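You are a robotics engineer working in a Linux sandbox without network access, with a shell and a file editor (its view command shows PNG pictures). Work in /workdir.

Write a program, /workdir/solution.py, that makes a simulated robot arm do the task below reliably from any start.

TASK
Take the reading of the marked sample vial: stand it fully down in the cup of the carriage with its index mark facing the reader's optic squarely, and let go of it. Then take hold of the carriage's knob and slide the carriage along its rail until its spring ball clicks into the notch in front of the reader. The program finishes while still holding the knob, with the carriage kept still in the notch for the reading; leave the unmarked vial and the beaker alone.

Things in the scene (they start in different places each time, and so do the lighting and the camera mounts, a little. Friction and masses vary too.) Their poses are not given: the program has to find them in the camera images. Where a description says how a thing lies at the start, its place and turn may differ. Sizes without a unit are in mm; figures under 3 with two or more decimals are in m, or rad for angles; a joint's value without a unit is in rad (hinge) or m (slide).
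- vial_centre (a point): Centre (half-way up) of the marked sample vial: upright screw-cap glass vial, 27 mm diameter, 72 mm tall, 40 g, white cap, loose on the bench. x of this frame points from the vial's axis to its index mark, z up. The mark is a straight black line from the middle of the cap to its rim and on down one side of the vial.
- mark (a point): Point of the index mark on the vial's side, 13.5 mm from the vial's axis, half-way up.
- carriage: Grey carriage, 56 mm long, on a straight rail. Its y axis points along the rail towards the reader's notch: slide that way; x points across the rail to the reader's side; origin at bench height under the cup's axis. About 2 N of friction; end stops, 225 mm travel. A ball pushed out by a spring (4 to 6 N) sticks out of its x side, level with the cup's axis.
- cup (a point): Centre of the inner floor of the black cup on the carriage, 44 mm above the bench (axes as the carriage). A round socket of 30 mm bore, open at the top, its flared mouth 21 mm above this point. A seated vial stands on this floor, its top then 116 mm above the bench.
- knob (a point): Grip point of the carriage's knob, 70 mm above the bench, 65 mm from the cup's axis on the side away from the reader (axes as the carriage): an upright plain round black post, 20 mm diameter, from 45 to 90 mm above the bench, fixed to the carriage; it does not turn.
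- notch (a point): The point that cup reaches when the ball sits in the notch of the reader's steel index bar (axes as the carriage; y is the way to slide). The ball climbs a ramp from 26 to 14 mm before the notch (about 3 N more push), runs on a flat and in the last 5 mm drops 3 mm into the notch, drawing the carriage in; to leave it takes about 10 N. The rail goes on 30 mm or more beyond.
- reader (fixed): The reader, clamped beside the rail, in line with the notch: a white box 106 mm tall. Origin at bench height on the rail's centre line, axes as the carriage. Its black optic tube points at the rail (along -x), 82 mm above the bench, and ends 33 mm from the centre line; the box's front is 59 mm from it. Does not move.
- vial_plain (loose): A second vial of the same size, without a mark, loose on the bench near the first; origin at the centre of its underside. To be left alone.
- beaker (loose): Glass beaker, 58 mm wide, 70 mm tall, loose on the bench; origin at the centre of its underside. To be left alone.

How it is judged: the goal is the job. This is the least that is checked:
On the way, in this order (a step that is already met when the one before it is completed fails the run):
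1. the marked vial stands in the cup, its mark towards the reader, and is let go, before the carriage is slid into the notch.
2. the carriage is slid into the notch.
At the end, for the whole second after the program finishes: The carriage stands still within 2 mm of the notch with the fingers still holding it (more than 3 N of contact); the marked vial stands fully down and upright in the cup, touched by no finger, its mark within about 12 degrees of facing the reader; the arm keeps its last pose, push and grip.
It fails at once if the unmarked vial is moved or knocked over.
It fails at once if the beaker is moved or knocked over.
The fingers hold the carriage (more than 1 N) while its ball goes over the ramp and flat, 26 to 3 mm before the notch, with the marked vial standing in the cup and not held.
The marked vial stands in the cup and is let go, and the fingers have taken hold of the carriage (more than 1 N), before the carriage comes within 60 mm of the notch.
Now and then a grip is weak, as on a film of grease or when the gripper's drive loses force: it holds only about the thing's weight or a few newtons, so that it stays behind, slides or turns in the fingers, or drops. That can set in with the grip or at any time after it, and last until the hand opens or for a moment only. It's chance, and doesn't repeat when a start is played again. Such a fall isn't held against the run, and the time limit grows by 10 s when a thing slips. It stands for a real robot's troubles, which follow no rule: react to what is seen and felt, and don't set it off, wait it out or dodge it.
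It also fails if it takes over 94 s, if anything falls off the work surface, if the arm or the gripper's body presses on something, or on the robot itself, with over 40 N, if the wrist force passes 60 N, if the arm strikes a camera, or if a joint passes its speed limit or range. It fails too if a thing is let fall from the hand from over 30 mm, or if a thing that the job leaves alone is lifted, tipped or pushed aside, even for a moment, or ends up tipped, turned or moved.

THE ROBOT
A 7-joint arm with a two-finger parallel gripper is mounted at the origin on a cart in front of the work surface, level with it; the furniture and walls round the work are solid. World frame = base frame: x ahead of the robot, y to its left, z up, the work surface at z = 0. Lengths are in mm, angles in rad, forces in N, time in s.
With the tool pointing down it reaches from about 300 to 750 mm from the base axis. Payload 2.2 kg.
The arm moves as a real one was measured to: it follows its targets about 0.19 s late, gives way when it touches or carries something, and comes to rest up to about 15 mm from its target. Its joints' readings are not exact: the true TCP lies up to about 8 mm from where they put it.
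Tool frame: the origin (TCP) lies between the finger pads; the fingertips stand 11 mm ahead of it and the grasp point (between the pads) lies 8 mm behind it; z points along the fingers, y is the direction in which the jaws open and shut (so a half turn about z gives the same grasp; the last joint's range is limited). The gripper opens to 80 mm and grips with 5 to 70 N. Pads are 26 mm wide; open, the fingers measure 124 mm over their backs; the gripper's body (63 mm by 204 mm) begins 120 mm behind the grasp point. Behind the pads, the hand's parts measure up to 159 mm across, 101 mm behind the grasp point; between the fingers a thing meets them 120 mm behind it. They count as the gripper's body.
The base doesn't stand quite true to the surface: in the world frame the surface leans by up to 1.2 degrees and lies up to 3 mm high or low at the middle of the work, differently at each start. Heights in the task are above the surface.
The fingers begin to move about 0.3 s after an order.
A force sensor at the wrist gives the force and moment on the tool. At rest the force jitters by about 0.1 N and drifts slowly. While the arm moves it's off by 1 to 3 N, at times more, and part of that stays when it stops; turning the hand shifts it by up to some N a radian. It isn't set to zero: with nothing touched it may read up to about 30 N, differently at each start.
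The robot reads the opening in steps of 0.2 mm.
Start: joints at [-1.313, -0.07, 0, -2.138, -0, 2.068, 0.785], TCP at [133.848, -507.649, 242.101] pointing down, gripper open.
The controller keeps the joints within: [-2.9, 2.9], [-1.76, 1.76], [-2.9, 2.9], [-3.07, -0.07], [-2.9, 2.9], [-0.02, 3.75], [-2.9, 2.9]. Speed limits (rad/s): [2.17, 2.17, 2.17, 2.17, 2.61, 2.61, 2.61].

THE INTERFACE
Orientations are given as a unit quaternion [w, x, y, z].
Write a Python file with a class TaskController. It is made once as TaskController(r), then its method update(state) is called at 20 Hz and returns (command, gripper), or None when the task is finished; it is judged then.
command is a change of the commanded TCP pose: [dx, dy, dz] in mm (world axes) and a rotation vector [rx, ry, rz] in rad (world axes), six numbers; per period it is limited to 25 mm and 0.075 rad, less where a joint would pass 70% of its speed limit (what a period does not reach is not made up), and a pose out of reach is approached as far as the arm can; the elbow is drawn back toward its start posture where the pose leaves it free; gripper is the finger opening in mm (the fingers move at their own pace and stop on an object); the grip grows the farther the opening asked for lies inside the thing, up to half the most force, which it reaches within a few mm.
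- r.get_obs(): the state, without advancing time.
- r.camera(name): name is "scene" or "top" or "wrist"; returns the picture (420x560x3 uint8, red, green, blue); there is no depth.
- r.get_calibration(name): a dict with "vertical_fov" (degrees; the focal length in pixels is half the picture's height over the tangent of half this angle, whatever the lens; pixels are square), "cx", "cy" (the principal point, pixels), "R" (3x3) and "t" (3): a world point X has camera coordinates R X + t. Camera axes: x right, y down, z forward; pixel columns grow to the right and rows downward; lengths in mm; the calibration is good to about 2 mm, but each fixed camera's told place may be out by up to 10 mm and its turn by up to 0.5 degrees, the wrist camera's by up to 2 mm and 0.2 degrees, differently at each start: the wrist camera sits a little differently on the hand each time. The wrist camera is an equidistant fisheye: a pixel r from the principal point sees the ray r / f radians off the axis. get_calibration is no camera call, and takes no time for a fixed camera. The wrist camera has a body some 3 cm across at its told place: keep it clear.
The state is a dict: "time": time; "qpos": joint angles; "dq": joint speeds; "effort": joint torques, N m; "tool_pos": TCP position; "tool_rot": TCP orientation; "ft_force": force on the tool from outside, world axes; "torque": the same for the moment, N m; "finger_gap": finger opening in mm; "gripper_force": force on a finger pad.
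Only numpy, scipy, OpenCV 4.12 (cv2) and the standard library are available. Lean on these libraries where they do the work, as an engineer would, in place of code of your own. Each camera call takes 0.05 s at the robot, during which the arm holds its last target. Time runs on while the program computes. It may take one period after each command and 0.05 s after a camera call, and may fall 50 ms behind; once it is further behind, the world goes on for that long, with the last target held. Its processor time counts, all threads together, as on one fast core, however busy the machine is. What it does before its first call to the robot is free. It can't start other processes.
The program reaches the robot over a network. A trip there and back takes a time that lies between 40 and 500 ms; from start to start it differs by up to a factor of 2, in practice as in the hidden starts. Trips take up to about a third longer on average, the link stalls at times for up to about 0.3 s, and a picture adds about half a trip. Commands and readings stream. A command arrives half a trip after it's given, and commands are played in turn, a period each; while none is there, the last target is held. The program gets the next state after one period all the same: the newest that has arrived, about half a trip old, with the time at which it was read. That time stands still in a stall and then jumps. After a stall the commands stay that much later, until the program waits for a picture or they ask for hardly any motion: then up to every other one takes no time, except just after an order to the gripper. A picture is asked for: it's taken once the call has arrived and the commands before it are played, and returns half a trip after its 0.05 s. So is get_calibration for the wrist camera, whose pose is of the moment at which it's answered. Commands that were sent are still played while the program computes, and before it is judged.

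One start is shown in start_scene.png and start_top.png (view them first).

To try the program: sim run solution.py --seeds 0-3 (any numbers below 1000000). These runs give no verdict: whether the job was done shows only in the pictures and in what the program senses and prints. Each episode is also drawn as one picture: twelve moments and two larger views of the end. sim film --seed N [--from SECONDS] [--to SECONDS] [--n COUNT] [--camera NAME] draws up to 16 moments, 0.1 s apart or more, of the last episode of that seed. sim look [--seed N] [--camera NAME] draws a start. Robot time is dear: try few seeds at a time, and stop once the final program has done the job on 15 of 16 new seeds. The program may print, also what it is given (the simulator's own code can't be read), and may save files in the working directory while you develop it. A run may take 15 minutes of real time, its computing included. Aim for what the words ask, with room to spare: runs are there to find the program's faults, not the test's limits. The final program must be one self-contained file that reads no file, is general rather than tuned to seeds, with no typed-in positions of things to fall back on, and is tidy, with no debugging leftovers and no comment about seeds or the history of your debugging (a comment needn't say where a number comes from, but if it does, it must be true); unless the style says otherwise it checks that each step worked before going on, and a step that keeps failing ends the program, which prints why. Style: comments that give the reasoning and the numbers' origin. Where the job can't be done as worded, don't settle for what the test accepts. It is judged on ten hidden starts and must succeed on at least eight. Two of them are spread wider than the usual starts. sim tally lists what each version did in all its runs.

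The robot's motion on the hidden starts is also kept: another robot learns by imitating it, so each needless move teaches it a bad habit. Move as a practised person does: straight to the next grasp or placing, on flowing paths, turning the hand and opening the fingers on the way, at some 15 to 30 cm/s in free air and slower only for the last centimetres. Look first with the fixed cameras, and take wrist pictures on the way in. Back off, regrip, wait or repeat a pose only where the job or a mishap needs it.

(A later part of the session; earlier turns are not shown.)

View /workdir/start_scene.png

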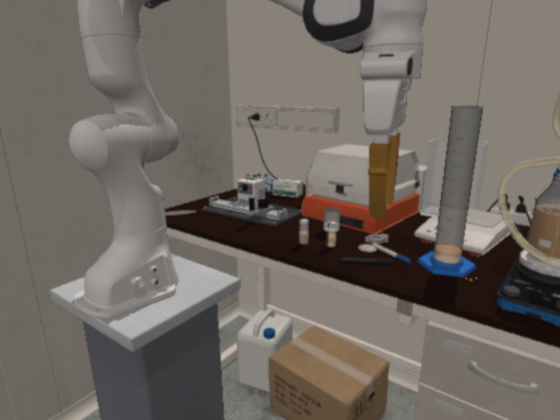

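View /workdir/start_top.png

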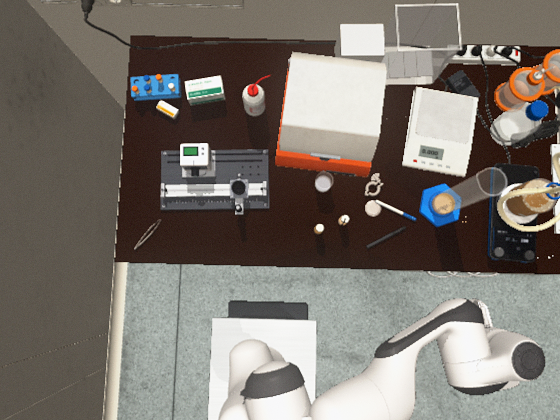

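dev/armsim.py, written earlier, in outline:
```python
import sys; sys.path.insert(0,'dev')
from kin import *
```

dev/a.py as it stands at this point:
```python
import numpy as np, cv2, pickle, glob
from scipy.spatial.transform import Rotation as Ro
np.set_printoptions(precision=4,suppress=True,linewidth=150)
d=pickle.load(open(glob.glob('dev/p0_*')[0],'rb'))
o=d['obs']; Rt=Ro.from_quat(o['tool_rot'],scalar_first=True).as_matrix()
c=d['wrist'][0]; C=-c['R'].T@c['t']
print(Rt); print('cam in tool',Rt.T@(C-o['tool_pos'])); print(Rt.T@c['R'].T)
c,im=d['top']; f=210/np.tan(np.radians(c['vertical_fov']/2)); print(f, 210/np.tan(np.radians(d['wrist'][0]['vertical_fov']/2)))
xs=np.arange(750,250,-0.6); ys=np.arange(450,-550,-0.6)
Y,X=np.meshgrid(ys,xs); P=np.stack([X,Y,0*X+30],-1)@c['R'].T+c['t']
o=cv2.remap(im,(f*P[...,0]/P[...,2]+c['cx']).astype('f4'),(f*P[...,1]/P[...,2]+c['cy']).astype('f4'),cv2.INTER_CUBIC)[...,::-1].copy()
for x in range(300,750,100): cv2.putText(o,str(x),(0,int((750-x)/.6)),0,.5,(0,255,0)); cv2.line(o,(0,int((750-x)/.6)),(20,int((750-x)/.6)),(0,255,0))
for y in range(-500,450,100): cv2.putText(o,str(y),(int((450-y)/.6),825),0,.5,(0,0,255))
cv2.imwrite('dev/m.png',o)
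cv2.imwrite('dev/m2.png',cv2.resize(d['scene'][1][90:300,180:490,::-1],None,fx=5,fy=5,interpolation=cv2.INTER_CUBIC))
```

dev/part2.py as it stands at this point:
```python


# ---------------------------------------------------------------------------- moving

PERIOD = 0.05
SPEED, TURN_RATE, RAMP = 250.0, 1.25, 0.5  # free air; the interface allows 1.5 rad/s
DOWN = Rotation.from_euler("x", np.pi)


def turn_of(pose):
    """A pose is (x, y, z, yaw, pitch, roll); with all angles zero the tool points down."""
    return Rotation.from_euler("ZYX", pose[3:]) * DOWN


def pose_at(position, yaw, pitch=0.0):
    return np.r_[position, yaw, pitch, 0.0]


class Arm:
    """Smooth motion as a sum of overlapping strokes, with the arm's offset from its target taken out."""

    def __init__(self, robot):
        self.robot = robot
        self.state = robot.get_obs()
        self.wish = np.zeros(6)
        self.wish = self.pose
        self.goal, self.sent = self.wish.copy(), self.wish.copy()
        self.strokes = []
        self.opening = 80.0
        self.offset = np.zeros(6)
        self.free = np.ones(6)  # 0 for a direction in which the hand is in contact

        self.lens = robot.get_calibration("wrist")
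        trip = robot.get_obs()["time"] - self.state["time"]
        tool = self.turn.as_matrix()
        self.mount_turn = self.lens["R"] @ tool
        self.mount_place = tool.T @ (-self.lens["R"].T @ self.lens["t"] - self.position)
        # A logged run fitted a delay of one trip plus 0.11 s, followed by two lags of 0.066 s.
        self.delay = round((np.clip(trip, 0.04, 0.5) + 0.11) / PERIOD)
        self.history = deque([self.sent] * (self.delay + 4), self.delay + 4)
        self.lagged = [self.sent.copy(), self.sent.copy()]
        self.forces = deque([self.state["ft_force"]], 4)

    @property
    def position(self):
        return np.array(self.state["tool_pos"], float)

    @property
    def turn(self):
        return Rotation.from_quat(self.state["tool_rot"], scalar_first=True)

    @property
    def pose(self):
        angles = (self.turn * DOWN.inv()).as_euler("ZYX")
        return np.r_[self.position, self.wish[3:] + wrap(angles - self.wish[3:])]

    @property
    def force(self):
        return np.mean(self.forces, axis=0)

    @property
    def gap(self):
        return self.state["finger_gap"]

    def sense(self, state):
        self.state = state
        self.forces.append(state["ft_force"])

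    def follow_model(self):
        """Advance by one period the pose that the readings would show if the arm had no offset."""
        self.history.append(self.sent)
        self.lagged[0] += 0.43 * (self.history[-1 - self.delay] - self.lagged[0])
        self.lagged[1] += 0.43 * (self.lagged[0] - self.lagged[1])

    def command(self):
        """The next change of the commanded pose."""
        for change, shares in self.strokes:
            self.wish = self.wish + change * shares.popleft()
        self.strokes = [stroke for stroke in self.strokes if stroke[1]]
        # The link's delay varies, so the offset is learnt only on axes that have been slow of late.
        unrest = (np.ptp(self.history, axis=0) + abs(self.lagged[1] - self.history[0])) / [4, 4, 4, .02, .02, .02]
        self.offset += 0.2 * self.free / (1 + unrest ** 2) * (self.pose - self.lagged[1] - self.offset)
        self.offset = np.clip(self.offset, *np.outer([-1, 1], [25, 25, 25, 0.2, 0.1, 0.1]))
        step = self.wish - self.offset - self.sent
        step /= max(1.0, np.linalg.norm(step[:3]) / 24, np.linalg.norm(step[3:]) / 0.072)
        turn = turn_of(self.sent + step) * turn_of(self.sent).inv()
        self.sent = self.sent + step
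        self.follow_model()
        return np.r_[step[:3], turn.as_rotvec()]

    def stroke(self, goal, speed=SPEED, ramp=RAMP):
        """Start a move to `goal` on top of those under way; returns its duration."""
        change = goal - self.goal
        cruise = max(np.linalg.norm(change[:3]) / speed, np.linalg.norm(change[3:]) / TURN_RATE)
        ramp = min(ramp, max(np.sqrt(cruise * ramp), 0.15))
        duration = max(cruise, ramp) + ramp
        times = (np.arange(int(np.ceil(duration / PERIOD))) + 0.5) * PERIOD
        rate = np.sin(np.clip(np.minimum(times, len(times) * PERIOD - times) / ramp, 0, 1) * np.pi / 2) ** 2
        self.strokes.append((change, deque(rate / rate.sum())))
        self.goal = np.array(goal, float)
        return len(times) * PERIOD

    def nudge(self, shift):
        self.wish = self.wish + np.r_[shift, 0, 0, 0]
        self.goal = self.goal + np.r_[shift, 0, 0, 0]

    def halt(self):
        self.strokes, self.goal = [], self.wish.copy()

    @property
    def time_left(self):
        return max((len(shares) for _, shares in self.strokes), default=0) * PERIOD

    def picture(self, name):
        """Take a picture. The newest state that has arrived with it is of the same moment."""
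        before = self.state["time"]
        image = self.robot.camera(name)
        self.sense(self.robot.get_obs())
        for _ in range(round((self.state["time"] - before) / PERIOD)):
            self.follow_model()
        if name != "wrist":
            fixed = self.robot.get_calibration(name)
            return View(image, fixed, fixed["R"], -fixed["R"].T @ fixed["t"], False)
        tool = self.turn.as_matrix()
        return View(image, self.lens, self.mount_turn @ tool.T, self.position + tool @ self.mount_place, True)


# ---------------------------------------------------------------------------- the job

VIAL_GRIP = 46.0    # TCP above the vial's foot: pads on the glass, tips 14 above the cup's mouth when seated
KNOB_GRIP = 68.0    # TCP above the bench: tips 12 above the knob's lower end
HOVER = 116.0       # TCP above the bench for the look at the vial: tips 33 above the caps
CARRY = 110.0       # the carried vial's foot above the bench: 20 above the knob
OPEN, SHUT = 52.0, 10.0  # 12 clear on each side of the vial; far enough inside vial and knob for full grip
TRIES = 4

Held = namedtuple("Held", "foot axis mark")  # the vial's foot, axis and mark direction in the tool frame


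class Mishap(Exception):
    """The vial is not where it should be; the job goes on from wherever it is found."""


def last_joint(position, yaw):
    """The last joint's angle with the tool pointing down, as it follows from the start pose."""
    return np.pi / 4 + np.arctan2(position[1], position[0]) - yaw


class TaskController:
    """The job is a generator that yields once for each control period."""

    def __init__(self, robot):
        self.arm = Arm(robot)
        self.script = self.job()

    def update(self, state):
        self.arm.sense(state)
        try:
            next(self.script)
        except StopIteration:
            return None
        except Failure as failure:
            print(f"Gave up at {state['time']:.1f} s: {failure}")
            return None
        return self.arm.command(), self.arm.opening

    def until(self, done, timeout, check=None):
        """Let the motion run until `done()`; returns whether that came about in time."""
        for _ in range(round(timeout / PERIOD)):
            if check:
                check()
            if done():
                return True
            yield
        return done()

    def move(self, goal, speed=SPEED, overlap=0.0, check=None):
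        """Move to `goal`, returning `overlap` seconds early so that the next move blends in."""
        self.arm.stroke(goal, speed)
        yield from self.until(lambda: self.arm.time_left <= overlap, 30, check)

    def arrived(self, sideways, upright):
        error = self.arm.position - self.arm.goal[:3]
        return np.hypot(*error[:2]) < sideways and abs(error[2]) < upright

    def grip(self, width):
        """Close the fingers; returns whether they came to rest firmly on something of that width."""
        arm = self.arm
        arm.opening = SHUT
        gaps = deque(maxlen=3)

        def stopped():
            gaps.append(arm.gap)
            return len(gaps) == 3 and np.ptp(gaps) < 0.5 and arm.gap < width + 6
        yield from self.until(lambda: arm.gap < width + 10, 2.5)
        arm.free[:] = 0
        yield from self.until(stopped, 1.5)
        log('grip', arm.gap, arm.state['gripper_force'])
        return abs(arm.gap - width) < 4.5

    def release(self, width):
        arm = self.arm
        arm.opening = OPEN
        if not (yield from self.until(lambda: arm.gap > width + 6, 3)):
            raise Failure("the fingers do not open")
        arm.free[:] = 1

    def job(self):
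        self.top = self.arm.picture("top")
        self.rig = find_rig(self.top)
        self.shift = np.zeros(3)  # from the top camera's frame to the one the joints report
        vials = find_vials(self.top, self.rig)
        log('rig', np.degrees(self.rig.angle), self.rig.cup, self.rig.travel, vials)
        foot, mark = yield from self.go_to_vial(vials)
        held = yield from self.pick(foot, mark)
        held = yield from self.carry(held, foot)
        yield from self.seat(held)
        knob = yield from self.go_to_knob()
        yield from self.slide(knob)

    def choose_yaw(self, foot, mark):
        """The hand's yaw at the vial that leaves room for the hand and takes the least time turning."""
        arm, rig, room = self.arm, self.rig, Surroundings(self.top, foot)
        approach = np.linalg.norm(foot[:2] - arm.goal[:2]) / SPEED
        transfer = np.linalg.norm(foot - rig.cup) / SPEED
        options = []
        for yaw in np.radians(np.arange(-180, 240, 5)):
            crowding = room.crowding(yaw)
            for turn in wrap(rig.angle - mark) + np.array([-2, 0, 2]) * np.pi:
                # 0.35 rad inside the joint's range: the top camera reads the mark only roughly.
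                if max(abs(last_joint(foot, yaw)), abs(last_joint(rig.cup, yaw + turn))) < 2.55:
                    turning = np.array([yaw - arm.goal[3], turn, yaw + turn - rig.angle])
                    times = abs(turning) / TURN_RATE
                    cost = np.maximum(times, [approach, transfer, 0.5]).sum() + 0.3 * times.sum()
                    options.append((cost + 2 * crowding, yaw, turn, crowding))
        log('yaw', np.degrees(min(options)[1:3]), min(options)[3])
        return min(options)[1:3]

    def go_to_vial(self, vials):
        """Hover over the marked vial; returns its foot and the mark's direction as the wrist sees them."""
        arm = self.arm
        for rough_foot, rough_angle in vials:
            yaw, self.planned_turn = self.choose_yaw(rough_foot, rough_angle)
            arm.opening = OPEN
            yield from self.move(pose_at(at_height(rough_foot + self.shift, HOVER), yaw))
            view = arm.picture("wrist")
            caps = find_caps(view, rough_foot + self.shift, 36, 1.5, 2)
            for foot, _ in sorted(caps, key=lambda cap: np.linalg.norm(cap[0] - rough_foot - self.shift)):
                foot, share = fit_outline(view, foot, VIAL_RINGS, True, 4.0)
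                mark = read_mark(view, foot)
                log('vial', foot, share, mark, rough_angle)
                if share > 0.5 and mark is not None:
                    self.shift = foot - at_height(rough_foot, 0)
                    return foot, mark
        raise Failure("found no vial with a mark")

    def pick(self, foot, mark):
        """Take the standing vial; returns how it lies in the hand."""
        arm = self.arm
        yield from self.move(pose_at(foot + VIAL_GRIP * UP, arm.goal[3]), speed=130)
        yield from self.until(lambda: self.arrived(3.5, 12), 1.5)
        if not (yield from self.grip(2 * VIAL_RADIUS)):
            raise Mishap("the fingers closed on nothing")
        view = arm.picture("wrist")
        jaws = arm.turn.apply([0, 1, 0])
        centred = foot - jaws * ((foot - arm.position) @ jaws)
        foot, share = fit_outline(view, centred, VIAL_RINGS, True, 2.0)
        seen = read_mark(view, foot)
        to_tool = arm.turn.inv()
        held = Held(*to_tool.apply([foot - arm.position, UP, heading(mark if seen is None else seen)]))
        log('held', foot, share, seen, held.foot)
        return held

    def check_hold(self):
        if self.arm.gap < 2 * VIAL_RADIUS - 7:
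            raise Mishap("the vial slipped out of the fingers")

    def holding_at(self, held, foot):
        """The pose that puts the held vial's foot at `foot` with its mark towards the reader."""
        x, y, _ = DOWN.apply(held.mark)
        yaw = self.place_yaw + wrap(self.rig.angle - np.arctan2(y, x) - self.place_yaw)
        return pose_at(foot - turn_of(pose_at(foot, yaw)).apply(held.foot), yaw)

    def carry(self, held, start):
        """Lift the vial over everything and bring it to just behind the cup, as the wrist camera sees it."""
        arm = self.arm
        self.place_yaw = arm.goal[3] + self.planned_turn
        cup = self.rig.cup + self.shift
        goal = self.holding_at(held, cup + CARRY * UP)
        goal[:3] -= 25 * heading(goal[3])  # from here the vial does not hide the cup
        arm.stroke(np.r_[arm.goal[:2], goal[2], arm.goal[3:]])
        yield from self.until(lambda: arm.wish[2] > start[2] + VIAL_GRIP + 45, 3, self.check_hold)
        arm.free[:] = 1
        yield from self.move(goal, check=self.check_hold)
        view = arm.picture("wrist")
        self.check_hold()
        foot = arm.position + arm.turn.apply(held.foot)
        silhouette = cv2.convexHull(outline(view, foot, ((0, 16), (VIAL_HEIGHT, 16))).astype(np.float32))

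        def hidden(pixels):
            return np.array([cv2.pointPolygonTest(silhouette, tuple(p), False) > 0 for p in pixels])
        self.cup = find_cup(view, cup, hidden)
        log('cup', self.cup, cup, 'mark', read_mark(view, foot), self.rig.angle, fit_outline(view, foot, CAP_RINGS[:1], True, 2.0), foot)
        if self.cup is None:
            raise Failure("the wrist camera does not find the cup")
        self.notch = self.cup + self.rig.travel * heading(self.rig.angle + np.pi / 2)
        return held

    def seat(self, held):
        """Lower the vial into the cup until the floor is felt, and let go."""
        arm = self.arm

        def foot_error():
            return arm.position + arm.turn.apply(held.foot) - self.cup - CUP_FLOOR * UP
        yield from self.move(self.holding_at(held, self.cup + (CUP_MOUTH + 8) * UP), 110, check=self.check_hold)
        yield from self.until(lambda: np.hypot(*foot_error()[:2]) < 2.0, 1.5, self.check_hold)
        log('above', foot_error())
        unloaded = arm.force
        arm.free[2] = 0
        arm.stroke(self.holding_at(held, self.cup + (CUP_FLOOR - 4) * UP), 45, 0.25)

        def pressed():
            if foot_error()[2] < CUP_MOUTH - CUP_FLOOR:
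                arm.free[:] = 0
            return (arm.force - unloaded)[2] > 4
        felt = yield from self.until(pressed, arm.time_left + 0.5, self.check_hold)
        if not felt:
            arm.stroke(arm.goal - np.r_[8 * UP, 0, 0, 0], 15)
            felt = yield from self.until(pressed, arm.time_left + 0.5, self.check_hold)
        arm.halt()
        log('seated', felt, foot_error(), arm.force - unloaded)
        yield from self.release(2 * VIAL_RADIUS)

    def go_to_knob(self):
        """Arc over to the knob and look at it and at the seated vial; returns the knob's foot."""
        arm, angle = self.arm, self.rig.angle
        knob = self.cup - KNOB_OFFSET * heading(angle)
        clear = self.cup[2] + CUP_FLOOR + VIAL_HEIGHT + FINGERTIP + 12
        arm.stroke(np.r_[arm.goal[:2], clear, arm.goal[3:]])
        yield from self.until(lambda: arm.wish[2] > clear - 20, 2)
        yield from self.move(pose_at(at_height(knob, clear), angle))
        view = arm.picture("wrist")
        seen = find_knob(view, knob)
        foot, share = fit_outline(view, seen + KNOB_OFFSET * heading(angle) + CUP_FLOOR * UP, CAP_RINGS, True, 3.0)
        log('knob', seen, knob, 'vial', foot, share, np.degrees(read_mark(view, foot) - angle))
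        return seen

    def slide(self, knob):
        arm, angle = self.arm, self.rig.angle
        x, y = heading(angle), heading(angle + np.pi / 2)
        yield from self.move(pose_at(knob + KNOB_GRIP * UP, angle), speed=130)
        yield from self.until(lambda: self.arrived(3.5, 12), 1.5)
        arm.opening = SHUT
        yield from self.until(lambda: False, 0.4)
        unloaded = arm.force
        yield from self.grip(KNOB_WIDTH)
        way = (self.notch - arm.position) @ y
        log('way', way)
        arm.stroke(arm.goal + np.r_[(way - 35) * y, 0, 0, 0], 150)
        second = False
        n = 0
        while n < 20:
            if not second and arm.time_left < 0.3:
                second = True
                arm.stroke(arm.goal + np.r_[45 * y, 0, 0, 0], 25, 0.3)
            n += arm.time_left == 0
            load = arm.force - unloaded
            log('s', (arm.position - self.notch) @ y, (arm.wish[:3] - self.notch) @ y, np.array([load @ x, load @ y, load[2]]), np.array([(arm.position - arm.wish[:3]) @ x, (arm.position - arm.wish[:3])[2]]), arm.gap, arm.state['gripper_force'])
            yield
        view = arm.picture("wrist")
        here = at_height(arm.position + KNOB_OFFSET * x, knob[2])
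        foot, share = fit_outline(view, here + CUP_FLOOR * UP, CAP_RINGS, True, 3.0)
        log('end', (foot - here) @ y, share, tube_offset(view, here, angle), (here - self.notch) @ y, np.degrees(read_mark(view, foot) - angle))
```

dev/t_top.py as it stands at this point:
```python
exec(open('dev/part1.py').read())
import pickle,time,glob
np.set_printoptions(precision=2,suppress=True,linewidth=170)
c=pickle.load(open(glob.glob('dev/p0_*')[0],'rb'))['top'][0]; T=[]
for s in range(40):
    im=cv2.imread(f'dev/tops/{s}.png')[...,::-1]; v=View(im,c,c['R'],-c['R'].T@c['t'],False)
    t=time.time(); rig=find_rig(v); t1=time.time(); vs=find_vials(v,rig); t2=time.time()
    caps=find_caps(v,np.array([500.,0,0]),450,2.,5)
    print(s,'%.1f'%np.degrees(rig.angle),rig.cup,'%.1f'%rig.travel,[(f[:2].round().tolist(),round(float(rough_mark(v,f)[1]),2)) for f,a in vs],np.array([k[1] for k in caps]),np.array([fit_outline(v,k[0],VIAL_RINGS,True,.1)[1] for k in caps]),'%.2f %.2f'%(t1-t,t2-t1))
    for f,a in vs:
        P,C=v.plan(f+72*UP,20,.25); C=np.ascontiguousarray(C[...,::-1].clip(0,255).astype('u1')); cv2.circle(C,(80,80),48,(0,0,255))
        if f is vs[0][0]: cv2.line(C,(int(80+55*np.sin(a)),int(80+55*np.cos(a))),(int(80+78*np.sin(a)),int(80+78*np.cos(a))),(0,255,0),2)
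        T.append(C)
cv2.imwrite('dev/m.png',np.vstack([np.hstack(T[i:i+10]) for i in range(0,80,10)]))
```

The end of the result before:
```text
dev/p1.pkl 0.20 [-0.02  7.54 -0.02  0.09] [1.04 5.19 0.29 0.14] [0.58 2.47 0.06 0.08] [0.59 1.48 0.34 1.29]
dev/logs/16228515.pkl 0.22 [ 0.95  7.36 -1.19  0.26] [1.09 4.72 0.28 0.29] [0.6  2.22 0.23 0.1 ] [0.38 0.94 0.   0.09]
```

```bash
cd /workdir; cat > dev/plant.py <<'E'
import sys; sys.path.insert(0,'dev')
from armsim import *
class Plant:
    def __init__(s,fs=1.,seed=0):
        s.q=Q0.copy(); s.dq=np.zeros(7); s.qd=Q0.copy(); s.p,s.R=kin(Q0)[:2]; rng=np.random.default_rng(seed)
        s.f=np.array([.6,1.05,.7,1.07,.85,.59,.38])*(1+(fs-1)*rng.uniform(-1,1,7)); s.b=np.array([0,-1.08,0,.28,0,.12,0]); s.D=np.array([5,7.4,5,5,3,2.3,1.]); s.lam=np.zeros(7); s.ext=None; s.F=np.zeros(3)
    def cmd(s,c):
        s.p=s.p+c[:3]; s.R=Ro.from_rotvec(c[3:]).as_matrix()@s.R
        for k in range(3):
            p,R,J,_,_=kin(s.qd); e=np.r_[(s.p-p)/1000,Ro.from_matrix(s.R@R.T).as_rotvec()]; P=np.linalg.pinv(J)
            s.qd=s.qd+P@e+(k==0)*.03*(np.eye(7)-P@J)@((Q0-s.qd)*[0,0,1,0,0,0,0])*2
    def step(s):
        p,R,J,Jf,M=kin(s.q); K=Jf.T@(KX[:,None]*Jf)+np.diag(KQ); D=Jf.T@(DX[:,None]*Jf)+np.diag(s.D); h=.005; W=np.linalg.inv(M+h*D); q0=s.q.copy()
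        for i in range(10):
            s.F=s.ext(p+1000*J[:3]@(s.q-q0),1000*J[:3]@s.dq) if s.ext else np.zeros(3)
            v=W@(M@s.dq+h*(K@(s.qd-s.q)-s.b+J[:3].T@s.F+s.lam))
            for it in range(4):
                for j in range(7):
                    n=np.clip(s.lam[j]-v[j]/(h*W[j,j]),-s.f[j],s.f[j]); v+=W[:,j]*h*(n-s.lam[j]); s.lam[j]=n
            s.dq=v; s.q=s.q+h*v
    def state(s,t):
        p,R=kin(s.q)[:2]; return dict(time=t,qpos=s.q.copy(),dq=s.dq.copy(),tool_pos=p,tool_rot=Ro.from_matrix(R).as_quat(scalar_first=True),ft_force=s.F.copy(),finger_gap=80,gripper_force=0)
if __name__=='__main__':
    for fn,dl in [('dev/p1.pkl',.2),('dev/logs/16228515.pkl',.2)]:
        t,U,S=load(fn); P=Plant(); tt=np.arange(0,min(t[-1],27),.05); D=delayed(t,U,[0]); last=U[0]; out=[]
        for T in tt:
            u=U[max(np.searchsorted(t,T-dl+.04,'right')-1,0)]; out.append(P.state(T)['tool_pos'])
            P.cmd(np.r_[u[:3]-last[:3],(Ro.from_euler('ZYX',u[3:])*Ro.from_euler('ZYX',last[3:]).inv()).as_rotvec()]); last=u; P.step()
        out=np.array(out); m=t<tt[-1]; D=delayed(t,U,[.246,.066,.066])[m]; M=np.array([s['tool_pos'] for s in S])[m]; O=np.stack([np.interp(t[m],tt,out[:,k]) for k in range(3)],1)
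        plot([('xyz'[k]+' red real blue sim /12mm',[(M-D[:,:3])[:,k]/12,(O-D[:,:3])[:,k]/12]) for k in range(3)],t[m],'dev/m%d.png'%(len(fn)>12),200)
    cv2.imwrite('dev/m.png',np.vstack([cv2.imread('dev/m0.png'),cv2.imread('dev/m1.png')]))
E
python3 dev/plant.py
```

View /workdir/dev/m.png

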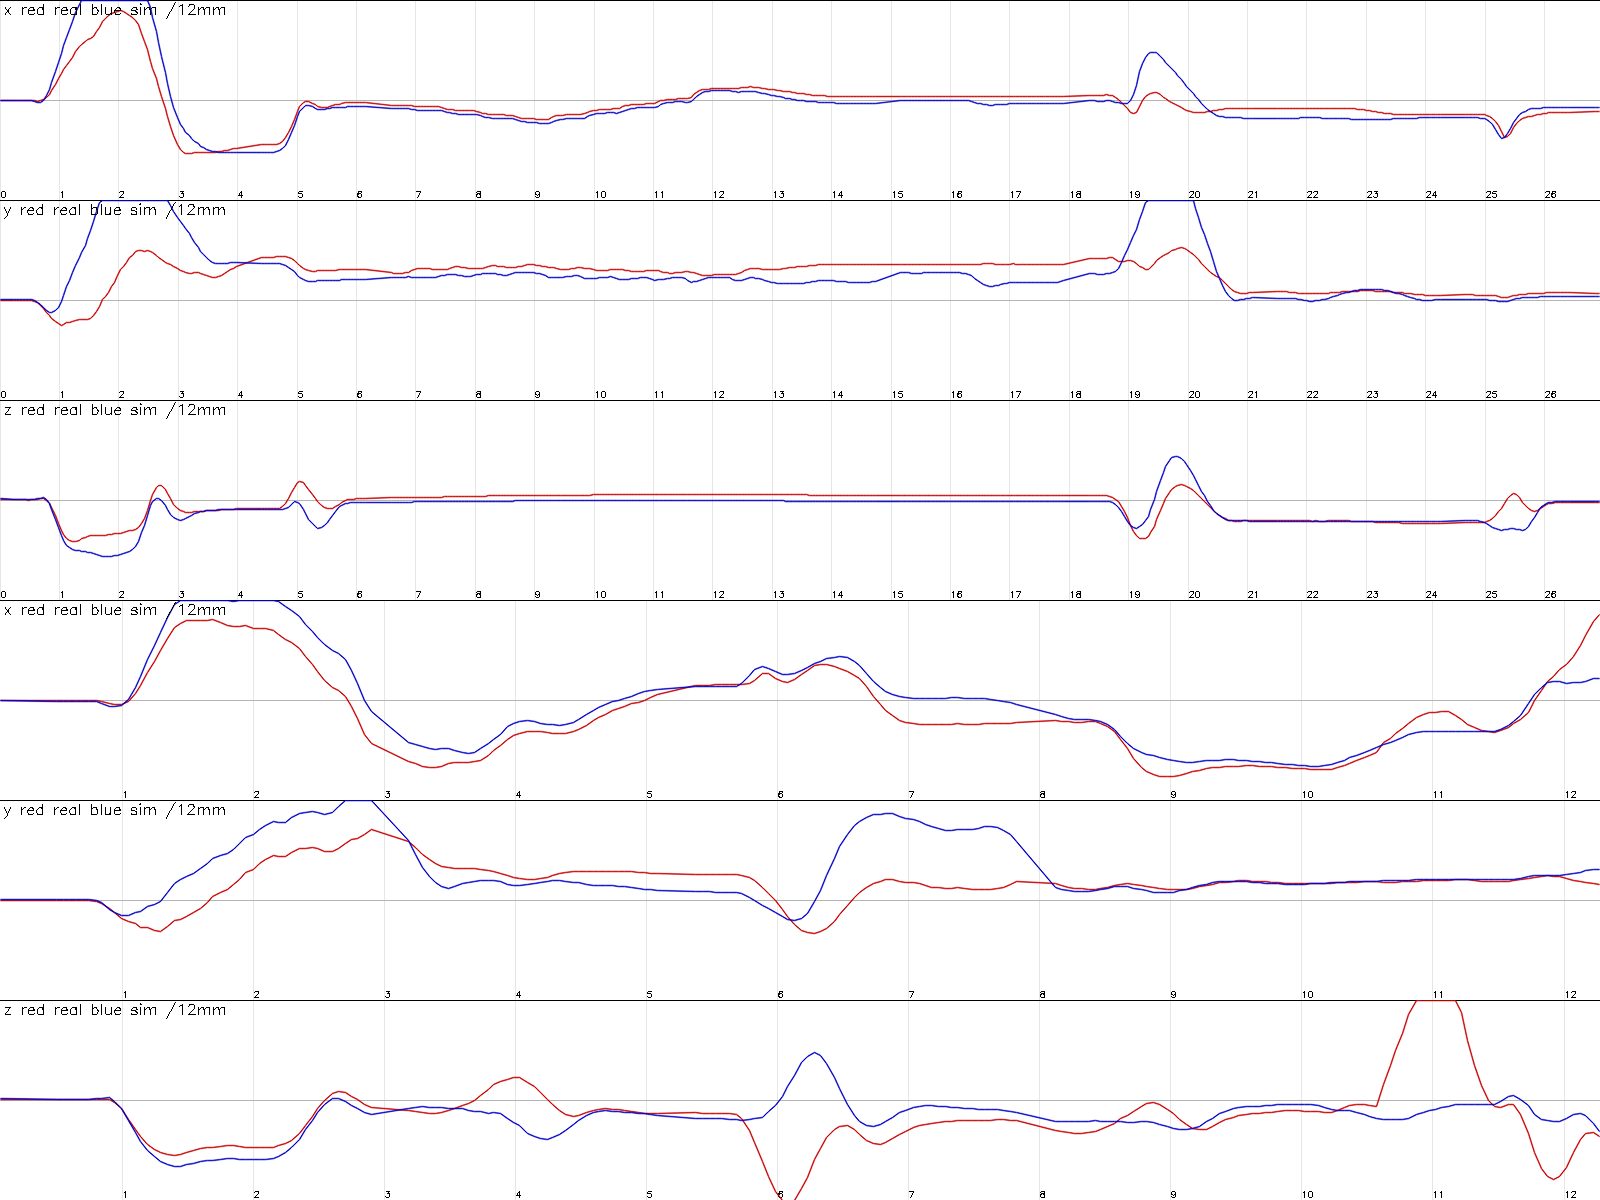

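```bash
cd /workdir; cat > dev/part2.py <<'E'


# ---------------------------------------------------------------------------- moving

PERIOD = 0.05
SPEED, TURN_RATE, RAMP = 250.0, 1.25, 0.5  # free air; the interface allows 1.5 rad/s
DOWN = Rotation.from_euler("x", np.pi)

# The links (a, d, alpha in modified Denavit-Hartenberg form), which reproduce the reported TCP.
LINKS = ((0, 333, 0), (0, 0, -90), (0, 316, 90), (82.5, 0, 90), (-82.5, 384, -90), (0, 0, 90), (88, 0, 90))
FLANGE = 107.0
# The arm acts as a soft spring, in its joints and at its flange, against dry friction: that is
# why it stops short. These figures (SI units) reproduce logged motions to about 1 mm. Joints 1,
# 3 and 5 are left to the feedback, as the elbow's own drift sets the way they turn.
JOINT_SPRING = np.array([40.0, 30.0, 50.0, 25.0, 35.0, 25.0, 10.0])
FLANGE_SPRING = np.array([400.0, 400.0, 400.0, 15.0, 15.0, 15.0])
FRICTION = np.array([0.0, 1.05, 0.0, 1.07, 0.0, 0.59, 0.38])
STEADY_TORQUE = np.array([0.0, -1.08, 0.0, 0.28, 0.0, 0.12, 0.0])
TO_MM = np.array([1000.0, 1000.0, 1000.0, 1.0, 1.0, 1.0])


def jacobians(joints, tcp):
    """Jacobians at the TCP and at the flange, in m and rad."""
    turn, origin, axes, origins = np.eye(3), np.zeros(3), [], []
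    for (a, d, alpha), angle in zip(LINKS, joints):
        turn = turn @ Rotation.from_euler("XZ", [np.radians(alpha), angle]).as_matrix() if a == 0 else turn
        if a != 0:
            origin = origin + a * turn[:, 0]
            turn = turn @ Rotation.from_euler("XZ", [np.radians(alpha), angle]).as_matrix()
        origin = origin + d * turn[:, 2]
        axes.append(turn[:, 2])
        origins.append(origin)
    return [np.hstack([np.cross(axes, point - np.array(origins)) / 1000, axes]).T
            for point in (tcp, origin + FLANGE * turn[:, 2])]


def turn_of(pose):
    """A pose is (x, y, z, yaw, pitch); with both angles zero the tool points down."""
    return Rotation.from_euler("ZY", pose[3:]) * DOWN


def pose_at(position, yaw, pitch=0.0):
    return np.r_[position, yaw, pitch]


class Arm:
    """Smooth motion as a sum of overlapping strokes, with the joints' friction made up for."""

    def __init__(self, robot):
        self.robot = robot
        self.state = robot.get_obs()
        self.opening = 80.0
        self.tip = np.zeros(3)  # the point of the tool frame whose place the feedback minds
        self.free = np.ones(3)  # 0 for a direction in which the hand is in contact
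        self.wish = pose_at(self.position, self.turn.as_euler("ZYX")[0])
        self.goal, self.strokes = self.wish.copy(), []
        self.trim, self.lean, self.push = np.zeros(3), np.zeros(7), np.zeros(6)
        self.aimed = self.sent = (self.position, self.turn)
        self.forces = deque([self.state["ft_force"]], 3)

        self.lens = robot.get_calibration("wrist")
        trip = np.clip(robot.get_obs()["time"] - self.state["time"], 0.04, 0.5)
        tool = self.turn.as_matrix()
        self.mount_turn = self.lens["R"] @ tool
        self.mount_place = tool.T @ (-self.lens["R"].T @ self.lens["t"] - self.position)
        # The readings follow after one trip and 0.11 s, then with two lags of 0.066 s (from a log).
        self.delay = round((trip + 0.11) / PERIOD)
        self.history = deque([np.r_[self.position, self.trim]] * (self.delay + 4), self.delay + 4)
        self.lagged = [self.history[0].copy(), self.history[0].copy()]

    @property
    def position(self):
        return np.array(self.state["tool_pos"], float)

    @property
    def turn(self):
        return Rotation.from_quat(self.state["tool_rot"], scalar_first=True)

    @property
    def force(self):
        return np.mean(self.forces, axis=0)

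    @property
    def gap(self):
        return self.state["finger_gap"]

    @property
    def time_left(self):
        return max((len(shares) for _, shares in self.strokes), default=0) * PERIOD

    def sense(self, state):
        self.state = state
        self.forces.append(state["ft_force"])

    def tip_error(self, position):
        """How far the tip is from where a TCP at `position`, turned as wished, would put it."""
        return self.position - position + self.turn.apply(self.tip) - turn_of(self.wish).apply(self.tip)

    def follow_model(self):
        """Advance by one period the wish and the trim that the readings should show by now."""
        self.history.append(np.r_[self.wish[:3], self.trim])
        self.lagged[0] += 0.43 * (self.history[-1 - self.delay] - self.lagged[0])
        self.lagged[1] += 0.43 * (self.lagged[0] - self.lagged[1])

    def command(self):
        """The next change of the commanded pose."""
        for change, shares in self.strokes:
            self.wish = self.wish + change * shares.popleft()
        self.strokes = [stroke for stroke in self.strokes if stroke[1]]

        # Feedback. The link's delay varies, so it acts only on axes that have been slow of late.
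        expected, trim_shown = np.split(self.lagged[1], 2)
        past = np.array(self.history)[:, :3]
        unrest = (np.ptp(past, axis=0) + abs(expected - past[0])) / P['un']
        error = self.tip_error(expected)
        self.trim += P['g'] * self.free / (1 + unrest ** 2) * (trim_shown - error - self.trim)
        self.trim = np.clip(self.trim, -20, 20)
        position, turn = self.wish[:3] + self.trim, turn_of(self.wish)

        # Feed-forward: lead each joint by as much as its friction will hold it back. A little
        # less than the full friction, so that the lead by itself never moves a joint.
        at_tcp, at_flange = jacobians(self.state["qpos"], self.position)
        step = np.r_[position - self.aimed[0], (turn * self.aimed[1].inv()).as_rotvec()] / TO_MM
        self.lean = np.clip(self.lean + np.linalg.pinv(at_tcp, 1e-2) @ step / P['eps'], -1, 1)
        spring = at_flange.T @ (FLANGE_SPRING[:, None] * at_flange) + np.diag(JOINT_SPRING)
        lead = at_tcp @ np.linalg.solve(spring, P['k'] * FRICTION * self.lean + P['b'] * STEADY_TORQUE) * TO_MM
        self.push += P['a'] * (lead - self.push)
        self.aimed = (position, turn)

        change = np.r_[position + self.push[:3] - self.sent[0],
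                       (Rotation.from_rotvec(self.push[3:]) * turn * self.sent[1].inv()).as_rotvec()]
        change /= max(1.0, np.linalg.norm(change[:3]) / 24, np.linalg.norm(change[3:]) / 0.072)
        self.sent = (self.sent[0] + change[:3], Rotation.from_rotvec(change[3:]) * self.sent[1])
        self.follow_model()
        return change

    def stroke(self, goal, speed=SPEED, ramp=RAMP):
        """Start a move to `goal` on top of those under way."""
        change = goal - self.goal
        cruise = max(np.linalg.norm(change[:3]) / speed, np.linalg.norm(change[3:]) / TURN_RATE)
        ramp = min(ramp, max(np.sqrt(cruise * ramp), 0.15))
        times = (np.arange(int(np.ceil((max(cruise, ramp) + ramp) / PERIOD))) + 0.5) * PERIOD
        rate = np.sin(np.clip(np.minimum(times, len(times) * PERIOD - times) / ramp, 0, 1) * np.pi / 2) ** 2
        self.strokes.append((change, deque(rate / rate.sum())))
        self.goal = np.array(goal, float)

    def nudge(self, shift):
        self.wish = self.wish + np.r_[shift, 0, 0]
        self.goal = self.goal + np.r_[shift, 0, 0]

    def halt(self):
        self.strokes, self.goal = [], self.wish.copy()

    def picture(self, name):
        """Take a picture; the newest state that has arrived with it gives the hand's pose."""
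        before = self.state["time"]
        image = self.robot.camera(name)
        self.sense(self.robot.get_obs())
        for _ in range(round((self.state["time"] - before) / PERIOD)):
            self.follow_model()
        if name != "wrist":
            fixed = self.robot.get_calibration(name)
            return View(image, fixed, fixed["R"], -fixed["R"].T @ fixed["t"], False)
        # The picture is about one period older than that state: take the hand back by as much.
        back = -PICTURE_AGE * TO_MM * (jacobians(self.state["qpos"], self.position)[0] @ self.state["dq"])
        position, tool = self.position + back[:3], (Rotation.from_rotvec(back[3:]) * self.turn).as_matrix()
        view = View(image, self.lens, self.mount_turn @ tool.T, position + tool @ self.mount_place, True)
        view.tcp, view.tool = position, tool
        return view
PICTURE_AGE = 0.07
P = dict(un=4, g=.2, eps=.002, k=.85, b=1, a=.6)
E
python3 - <<'E'
s=open('/workdir/dev/part2.py').read()
s=s.replace('''        turn = turn @ Rotation.from_euler("XZ", [np.radians(alpha), angle]).as_matrix() if a == 0 else turn
        if a != 0:
            origin = origin + a * turn[:, 0]
            turn = turn @ Rotation.from_euler("XZ", [np.radians(alpha), angle]).as_matrix()
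''','''        origin = origin + a * turn[:, 0]
        turn = turn @ Rotation.from_euler("XZ", [np.radians(alpha), angle]).as_matrix()
''')
open('/workdir/dev/part2.py','w').write(s)
E
cat > dev/t_ctl.py <<'E'
import os; os.environ['OMP_NUM_THREADS']='1'; os.environ['OPENBLAS_NUM_THREADS']='1'
import sys; sys.path.insert(0,'dev')
from plant import Plant,plot
exec(open('dev/part1.py').read()); exec(open('dev/part2.py').read())
class Rob:
    def __init__(s,seed):
        s.P=Plant(1.15,seed); s.n=[3,4,4,5][seed%4]; s.q=deque([np.zeros(6)]*s.n); s.t=0; s.rec=[]
    def tick(s,c):
        s.q.append(c); s.P.cmd(s.q.popleft()); s.P.step(); s.t+=.05
    def get_obs(s): return s.P.state(s.t)
    def get_calibration(s,n):
        for i in range(s.n-1): s.tick(np.zeros(6))
        return dict(R=np.eye(3),t=np.zeros(3),vertical_fov=60,cx=0,cy=0)
    def camera(s,n):
        for i in range(s.n+1): s.tick(np.zeros(6))
        return np.zeros((4,4,3))
def trial(a):
    seed,p=a; P.update(p); rng=np.random.default_rng(seed); r=Rob(seed); arm=Arm(r); rec=[]
    def run(T=None,ov=0):
        n=0
        while (arm.time_left>ov if T is None else n<T*20):
            r.tick(arm.command()); arm.sense(r.get_obs()); n+=1; rec.append(np.r_[r.t,arm.tip_error(arm.goal[:3]),arm.trim])
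    v=np.r_[rng.uniform(350,550),rng.uniform(-260,0),0]; c=np.r_[rng.uniform(490,630),rng.uniform(50,200),0]; y=rng.uniform(-2,2.5); y2=rng.uniform(-.7,.7)
    arm.stroke(pose_at(v+116*UP,y)); run(); run(.1); arm.picture('wrist'); e0=arm.tip_error(arm.goal[:3]); v[:2]+=rng.normal(0,6,2)
    arm.stroke(pose_at(v+46*UP,y),130); run(); run(.8); e1=arm.tip_error(arm.goal[:3]); arm.free[:]=0; run(.4)
    arm.tip=np.array([0,0,46.]); arm.stroke(pose_at(v+156*UP,y)); run(.45); arm.free[:]=1
    arm.stroke(pose_at(c+156*UP-P.get('back',15)*heading(y2),y2)); run(); run(.1); arm.picture('wrist'); c[:2]+=rng.normal(0,3,2); t0=r.t
    # sideways first, the descent laid over it
    arm.stroke(pose_at(c+156*UP,y2),100,.25); arm.stroke(pose_at(c+(46+77)*UP,y2),80,.4); run(ov=.35)
    arm.stroke(pose_at(c+(46+40)*UP,y2),P.get('v',30),.3); n=len(rec); run(); run(.6); R=np.array(rec[n:]); h=R[:,3]-4
    m=(h<22)&(h>13); e2=R[m,1:3]; e2=e2[np.argmax(np.hypot(*e2.T))]
    return np.r_[e0,e1,e2,R[m,0][0]-t0],np.array(rec)
if __name__=='__main__':
    from multiprocessing import Pool
    np.set_printoptions(precision=1,suppress=True,linewidth=200); base=dict(P,back=15,v=30)
    with Pool(4) as pool:
        for p in eval(sys.argv[1]):
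            o=pool.map(trial,[(s,{**base,**p}) for s in range(16)]); E=np.array([x[0] for x in o]); print(p,'rms',np.sqrt((E**2).mean(0)),'max',abs(E).max(0))
    R=o[1][1]; plot([('xyz'[k],[R[:,1+k]/10,R[:,4+k]/10]) for k in range(3)],R[:,0],'dev/m.png',250)
E
time python3 dev/t_ctl.py "[dict(k=0,b=0),{},dict(k=1),dict(k=.7),dict(g=.1),dict(g=0),dict(un=2),dict(un=8),dict(eps=.0007),dict(eps=.005),dict(back=0),dict(back=25),{}]"
```

View /workdir/dev/m.png

```text
{'k': 0, 'b': 0} rms [6.6 4.1 0.8 1.7 1.1 0.8 2.5 1.  1.5] max [8.4 6.3 1.5 3.2 2.  1.6 3.3 2.5 1.5]
{} rms [2.5 2.7 1.1 2.5 1.2 2.2 0.6 0.8 1.4] max [6.3 3.9 2.2 4.1 2.2 3.9 1.1 1.9 1.5]
{'k': 1} rms [2.3 2.6 1.2 2.4 1.1 2.3 0.5 0.9 1.4] max [6.2 3.5 2.9 4.3 1.8 4.1 1.1 2.2 1.4]
{'k': 0.7} rms [3.  2.9 1.2 2.3 1.2 1.8 1.  0.9 1.4] max [6.  4.3 2.3 3.7 2.3 2.9 1.6 2.3 1.5]
{'g': 0.1} rms [2.3 3.  1.1 1.9 1.2 1.7 0.5 0.9 1.4] max [6.  4.2 2.5 2.8 2.5 2.6 0.9 2.4 1.4]
{'g': 0} rms [2.1 3.3 1.2 2.8 1.8 2.4 1.1 1.9 1.4] max [5.8 4.5 2.9 4.9 2.9 3.6 1.5 3.3 1.5]
{'un': 2} rms [2.2 3.1 1.1 2.4 1.2 1.7 0.6 0.8 1.4] max [5.9 4.3 2.7 3.8 2.2 2.8 1.  2.1 1.4]
{'un': 8} rms [3.7 1.6 1.5 2.6 1.3 2.9 0.6 0.8 1.4] max [7.1 2.5 3.  4.  2.2 4.6 1.1 2.1 1.5]
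{'eps': 0.0007} rms [2.4 2.7 1.  2.2 1.2 1.9 0.6 0.9 1.4] max [6.1 3.9 1.8 3.7 2.1 3.2 1.2 2.2 1.5]
{'eps': 0.005} rms [2.6 2.8 1.2 2.4 1.3 2.  0.6 0.8 1.4] max [6.4 3.9 2.3 3.6 2.6 3.5 1.4 1.9 1.5]
{'back': 0} rms [2.5 2.7 1.1 2.5 1.2 2.2 0.4 0.9 1.4] max [6.3 3.9 2.2 4.1 2.2 3.9 0.7 2.3 1.5]
{'back': 25} rms [2.5 2.7 1.1 2.5 1.2 2.2 1.7 1.2 1.4] max [6.3 3.9 2.2 4.1 2.2 3.9 2.4 2.  1.5]
{} rms [2.5 2.7 1.1 2.5 1.2 2.2 0.6 0.8 1.4] max [6.3 3.9 2.2 4.1 2.2 3.9 1.1 1.9 1.5]

real	2m11.587s
user	8m19.139s
sys	0m0.432s
```

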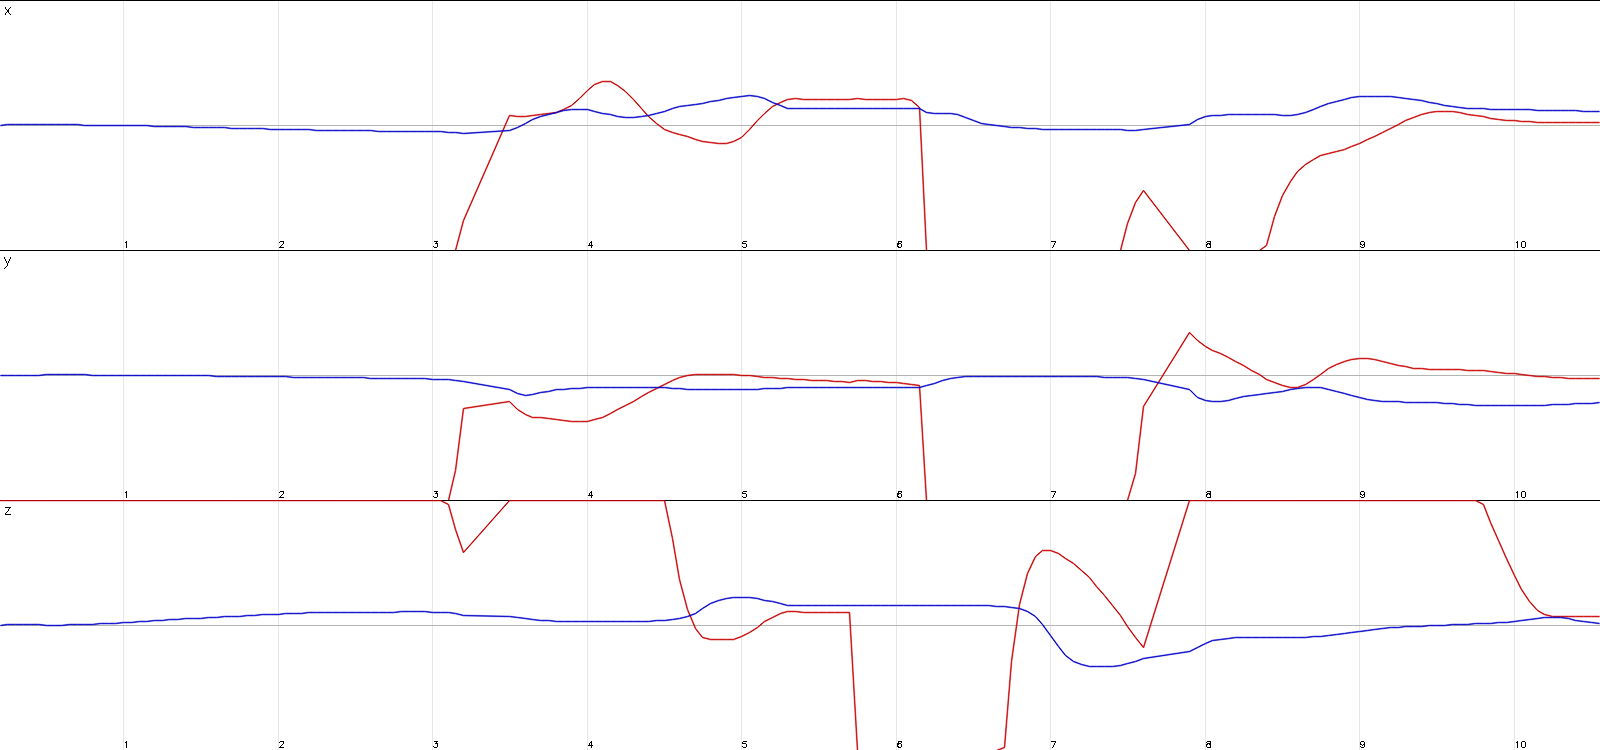

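```bash
cd /workdir; cat > dev/age.py <<'E'
import sys,pickle; sys.path.insert(0,'dev')
exec(open('dev/part1.py').read()); exec(open('dev/part2.py').read())
from scipy.interpolate import CubicHermiteSpline
np.set_printoptions(precision=2,suppress=True,linewidth=200)
L=pickle.load(open('dev/logs/16228515.pkl','rb')); S=[l[0] for l in L['log']]
for p in L['pics'][1:]:
    s=p['st']; a=[x for x in S if x['time']<s['time']-.01][-1]; b=[x for x in S if x['time']>s['time']+.01][:1]
    V=lambda x:(jacobians(x['qpos'],x['tool_pos'])[0]@x['dq'])[:3]*1000
    H=CubicHermiteSpline([a['time'],s['time']],[a['tool_pos'],s['tool_pos']],[V(a),V(s)])
    print(a['time'],s['time'],V(a),V(s),[H(s['time']-g)-s['tool_pos'] for g in (.05,.1,.15)])
def mk(p):
    v=View(p['im'],dict(vertical_fov=60,cx=p['pp'][0],cy=p['pp'][1]),p['R'],p['C'],p['name']=='wrist'); v.focal=p['f']; return v
print(find_cup(mk(L['pics'][3]),np.array([520,62,5.]),None),find_cup(mk(L['pics'][4]),np.array([520,62,5.]),None))
d=pickle.load(open('dev/p1.pkl','rb'))
for p in d['pics'][1:]:
    c=p['cal']; v=View(p['im'],c,c['R'],-c['R'].T@c['t'],True)
    f=find_caps(v,np.array([420,-145,0.]),30,1.5,1); 
    print(fit_outline(v,f[0][0],VIAL_RINGS,True,4.) if f else None,find_cup(v,np.array([520,62,5.]),None), find_knob(v,np.array([455,72,7.])))
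E
python3 dev/age.py
```

```text
2.9 3.1417 [ 88.35 144.85 -52.61] [ 23.19  13.32 -11.03] [array([-1.47, -1.26,  0.69]), array([-3.57, -3.75,  1.71]), array([-6.33, -7.56,  3.14])]
5.0833 5.3333 [ 1.89 -1.21  0.3 ] [ 0.27 -0.1  -0.05] [array([-0.02,  0.01,  0.01]), array([-0.06,  0.04,  0.02]), array([-0.11,  0.08,  0.03])]
7.825 8.075 [ 34.23 106.41  -4.47] [ 9.73 15.62 -3.94] [array([-0.6 , -1.18,  0.22]), array([-1.45, -3.19,  0.48]), array([-2.53, -6.08,  0.75])]
12.325 12.5583 [-144.57   29.84  -12.99] [-51.02   0.49  16.83] [array([ 3.34, -0.26, -0.66]), array([ 8.08, -0.94, -0.98]), array([13.92, -1.96, -0.97])]
[518.07  65.61   5.51] [507.87  62.02   7.6 ]
(array([ 415.17, -149.21,    0.73]), np.float64(0.9444444444444444)) None [445.36  71.45   7.02]
(array([ 415.02, -148.81,   -0.49]), np.float64(0.875)) None [445.64  71.08   7.07]
(array([ 419.25, -152.11,   -0.08]), np.float64(0.8333333333333334)) None None
(array([ 422.73, -148.03,    0.78]), np.float64(0.8611111111111112)) [510.45  59.36   6.19] [447.69  71.     7.06]
(array([ 424.06, -163.07,    1.42]), np.float64(0.9722222222222222)) [519.21  56.09   5.74] [455.34  67.7    7.07]
(array([ 418.66, -159.59,   -0.48]), np.float64(0.5277777777777778)) [516.3   58.91   5.9 ] [452.61  70.07   7.04]
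(array([ 417.87, -160.22,   -0.89]), np.float64(0.4027777777777778)) [516.64  59.91   6.64] [452.67  70.95   6.99]
(array([ 421.05, -156.7 ,    0.08]), np.float64(0.8333333333333334)) [517.14  62.35   7.77] [453.01  73.29   6.97]
None [519.26  64.94   6.33] [455.05  75.82   7.01]
None [521.24  60.28   8.  ] [456.45  70.85   7.08]
None None [456.39  70.87   7.08]
```

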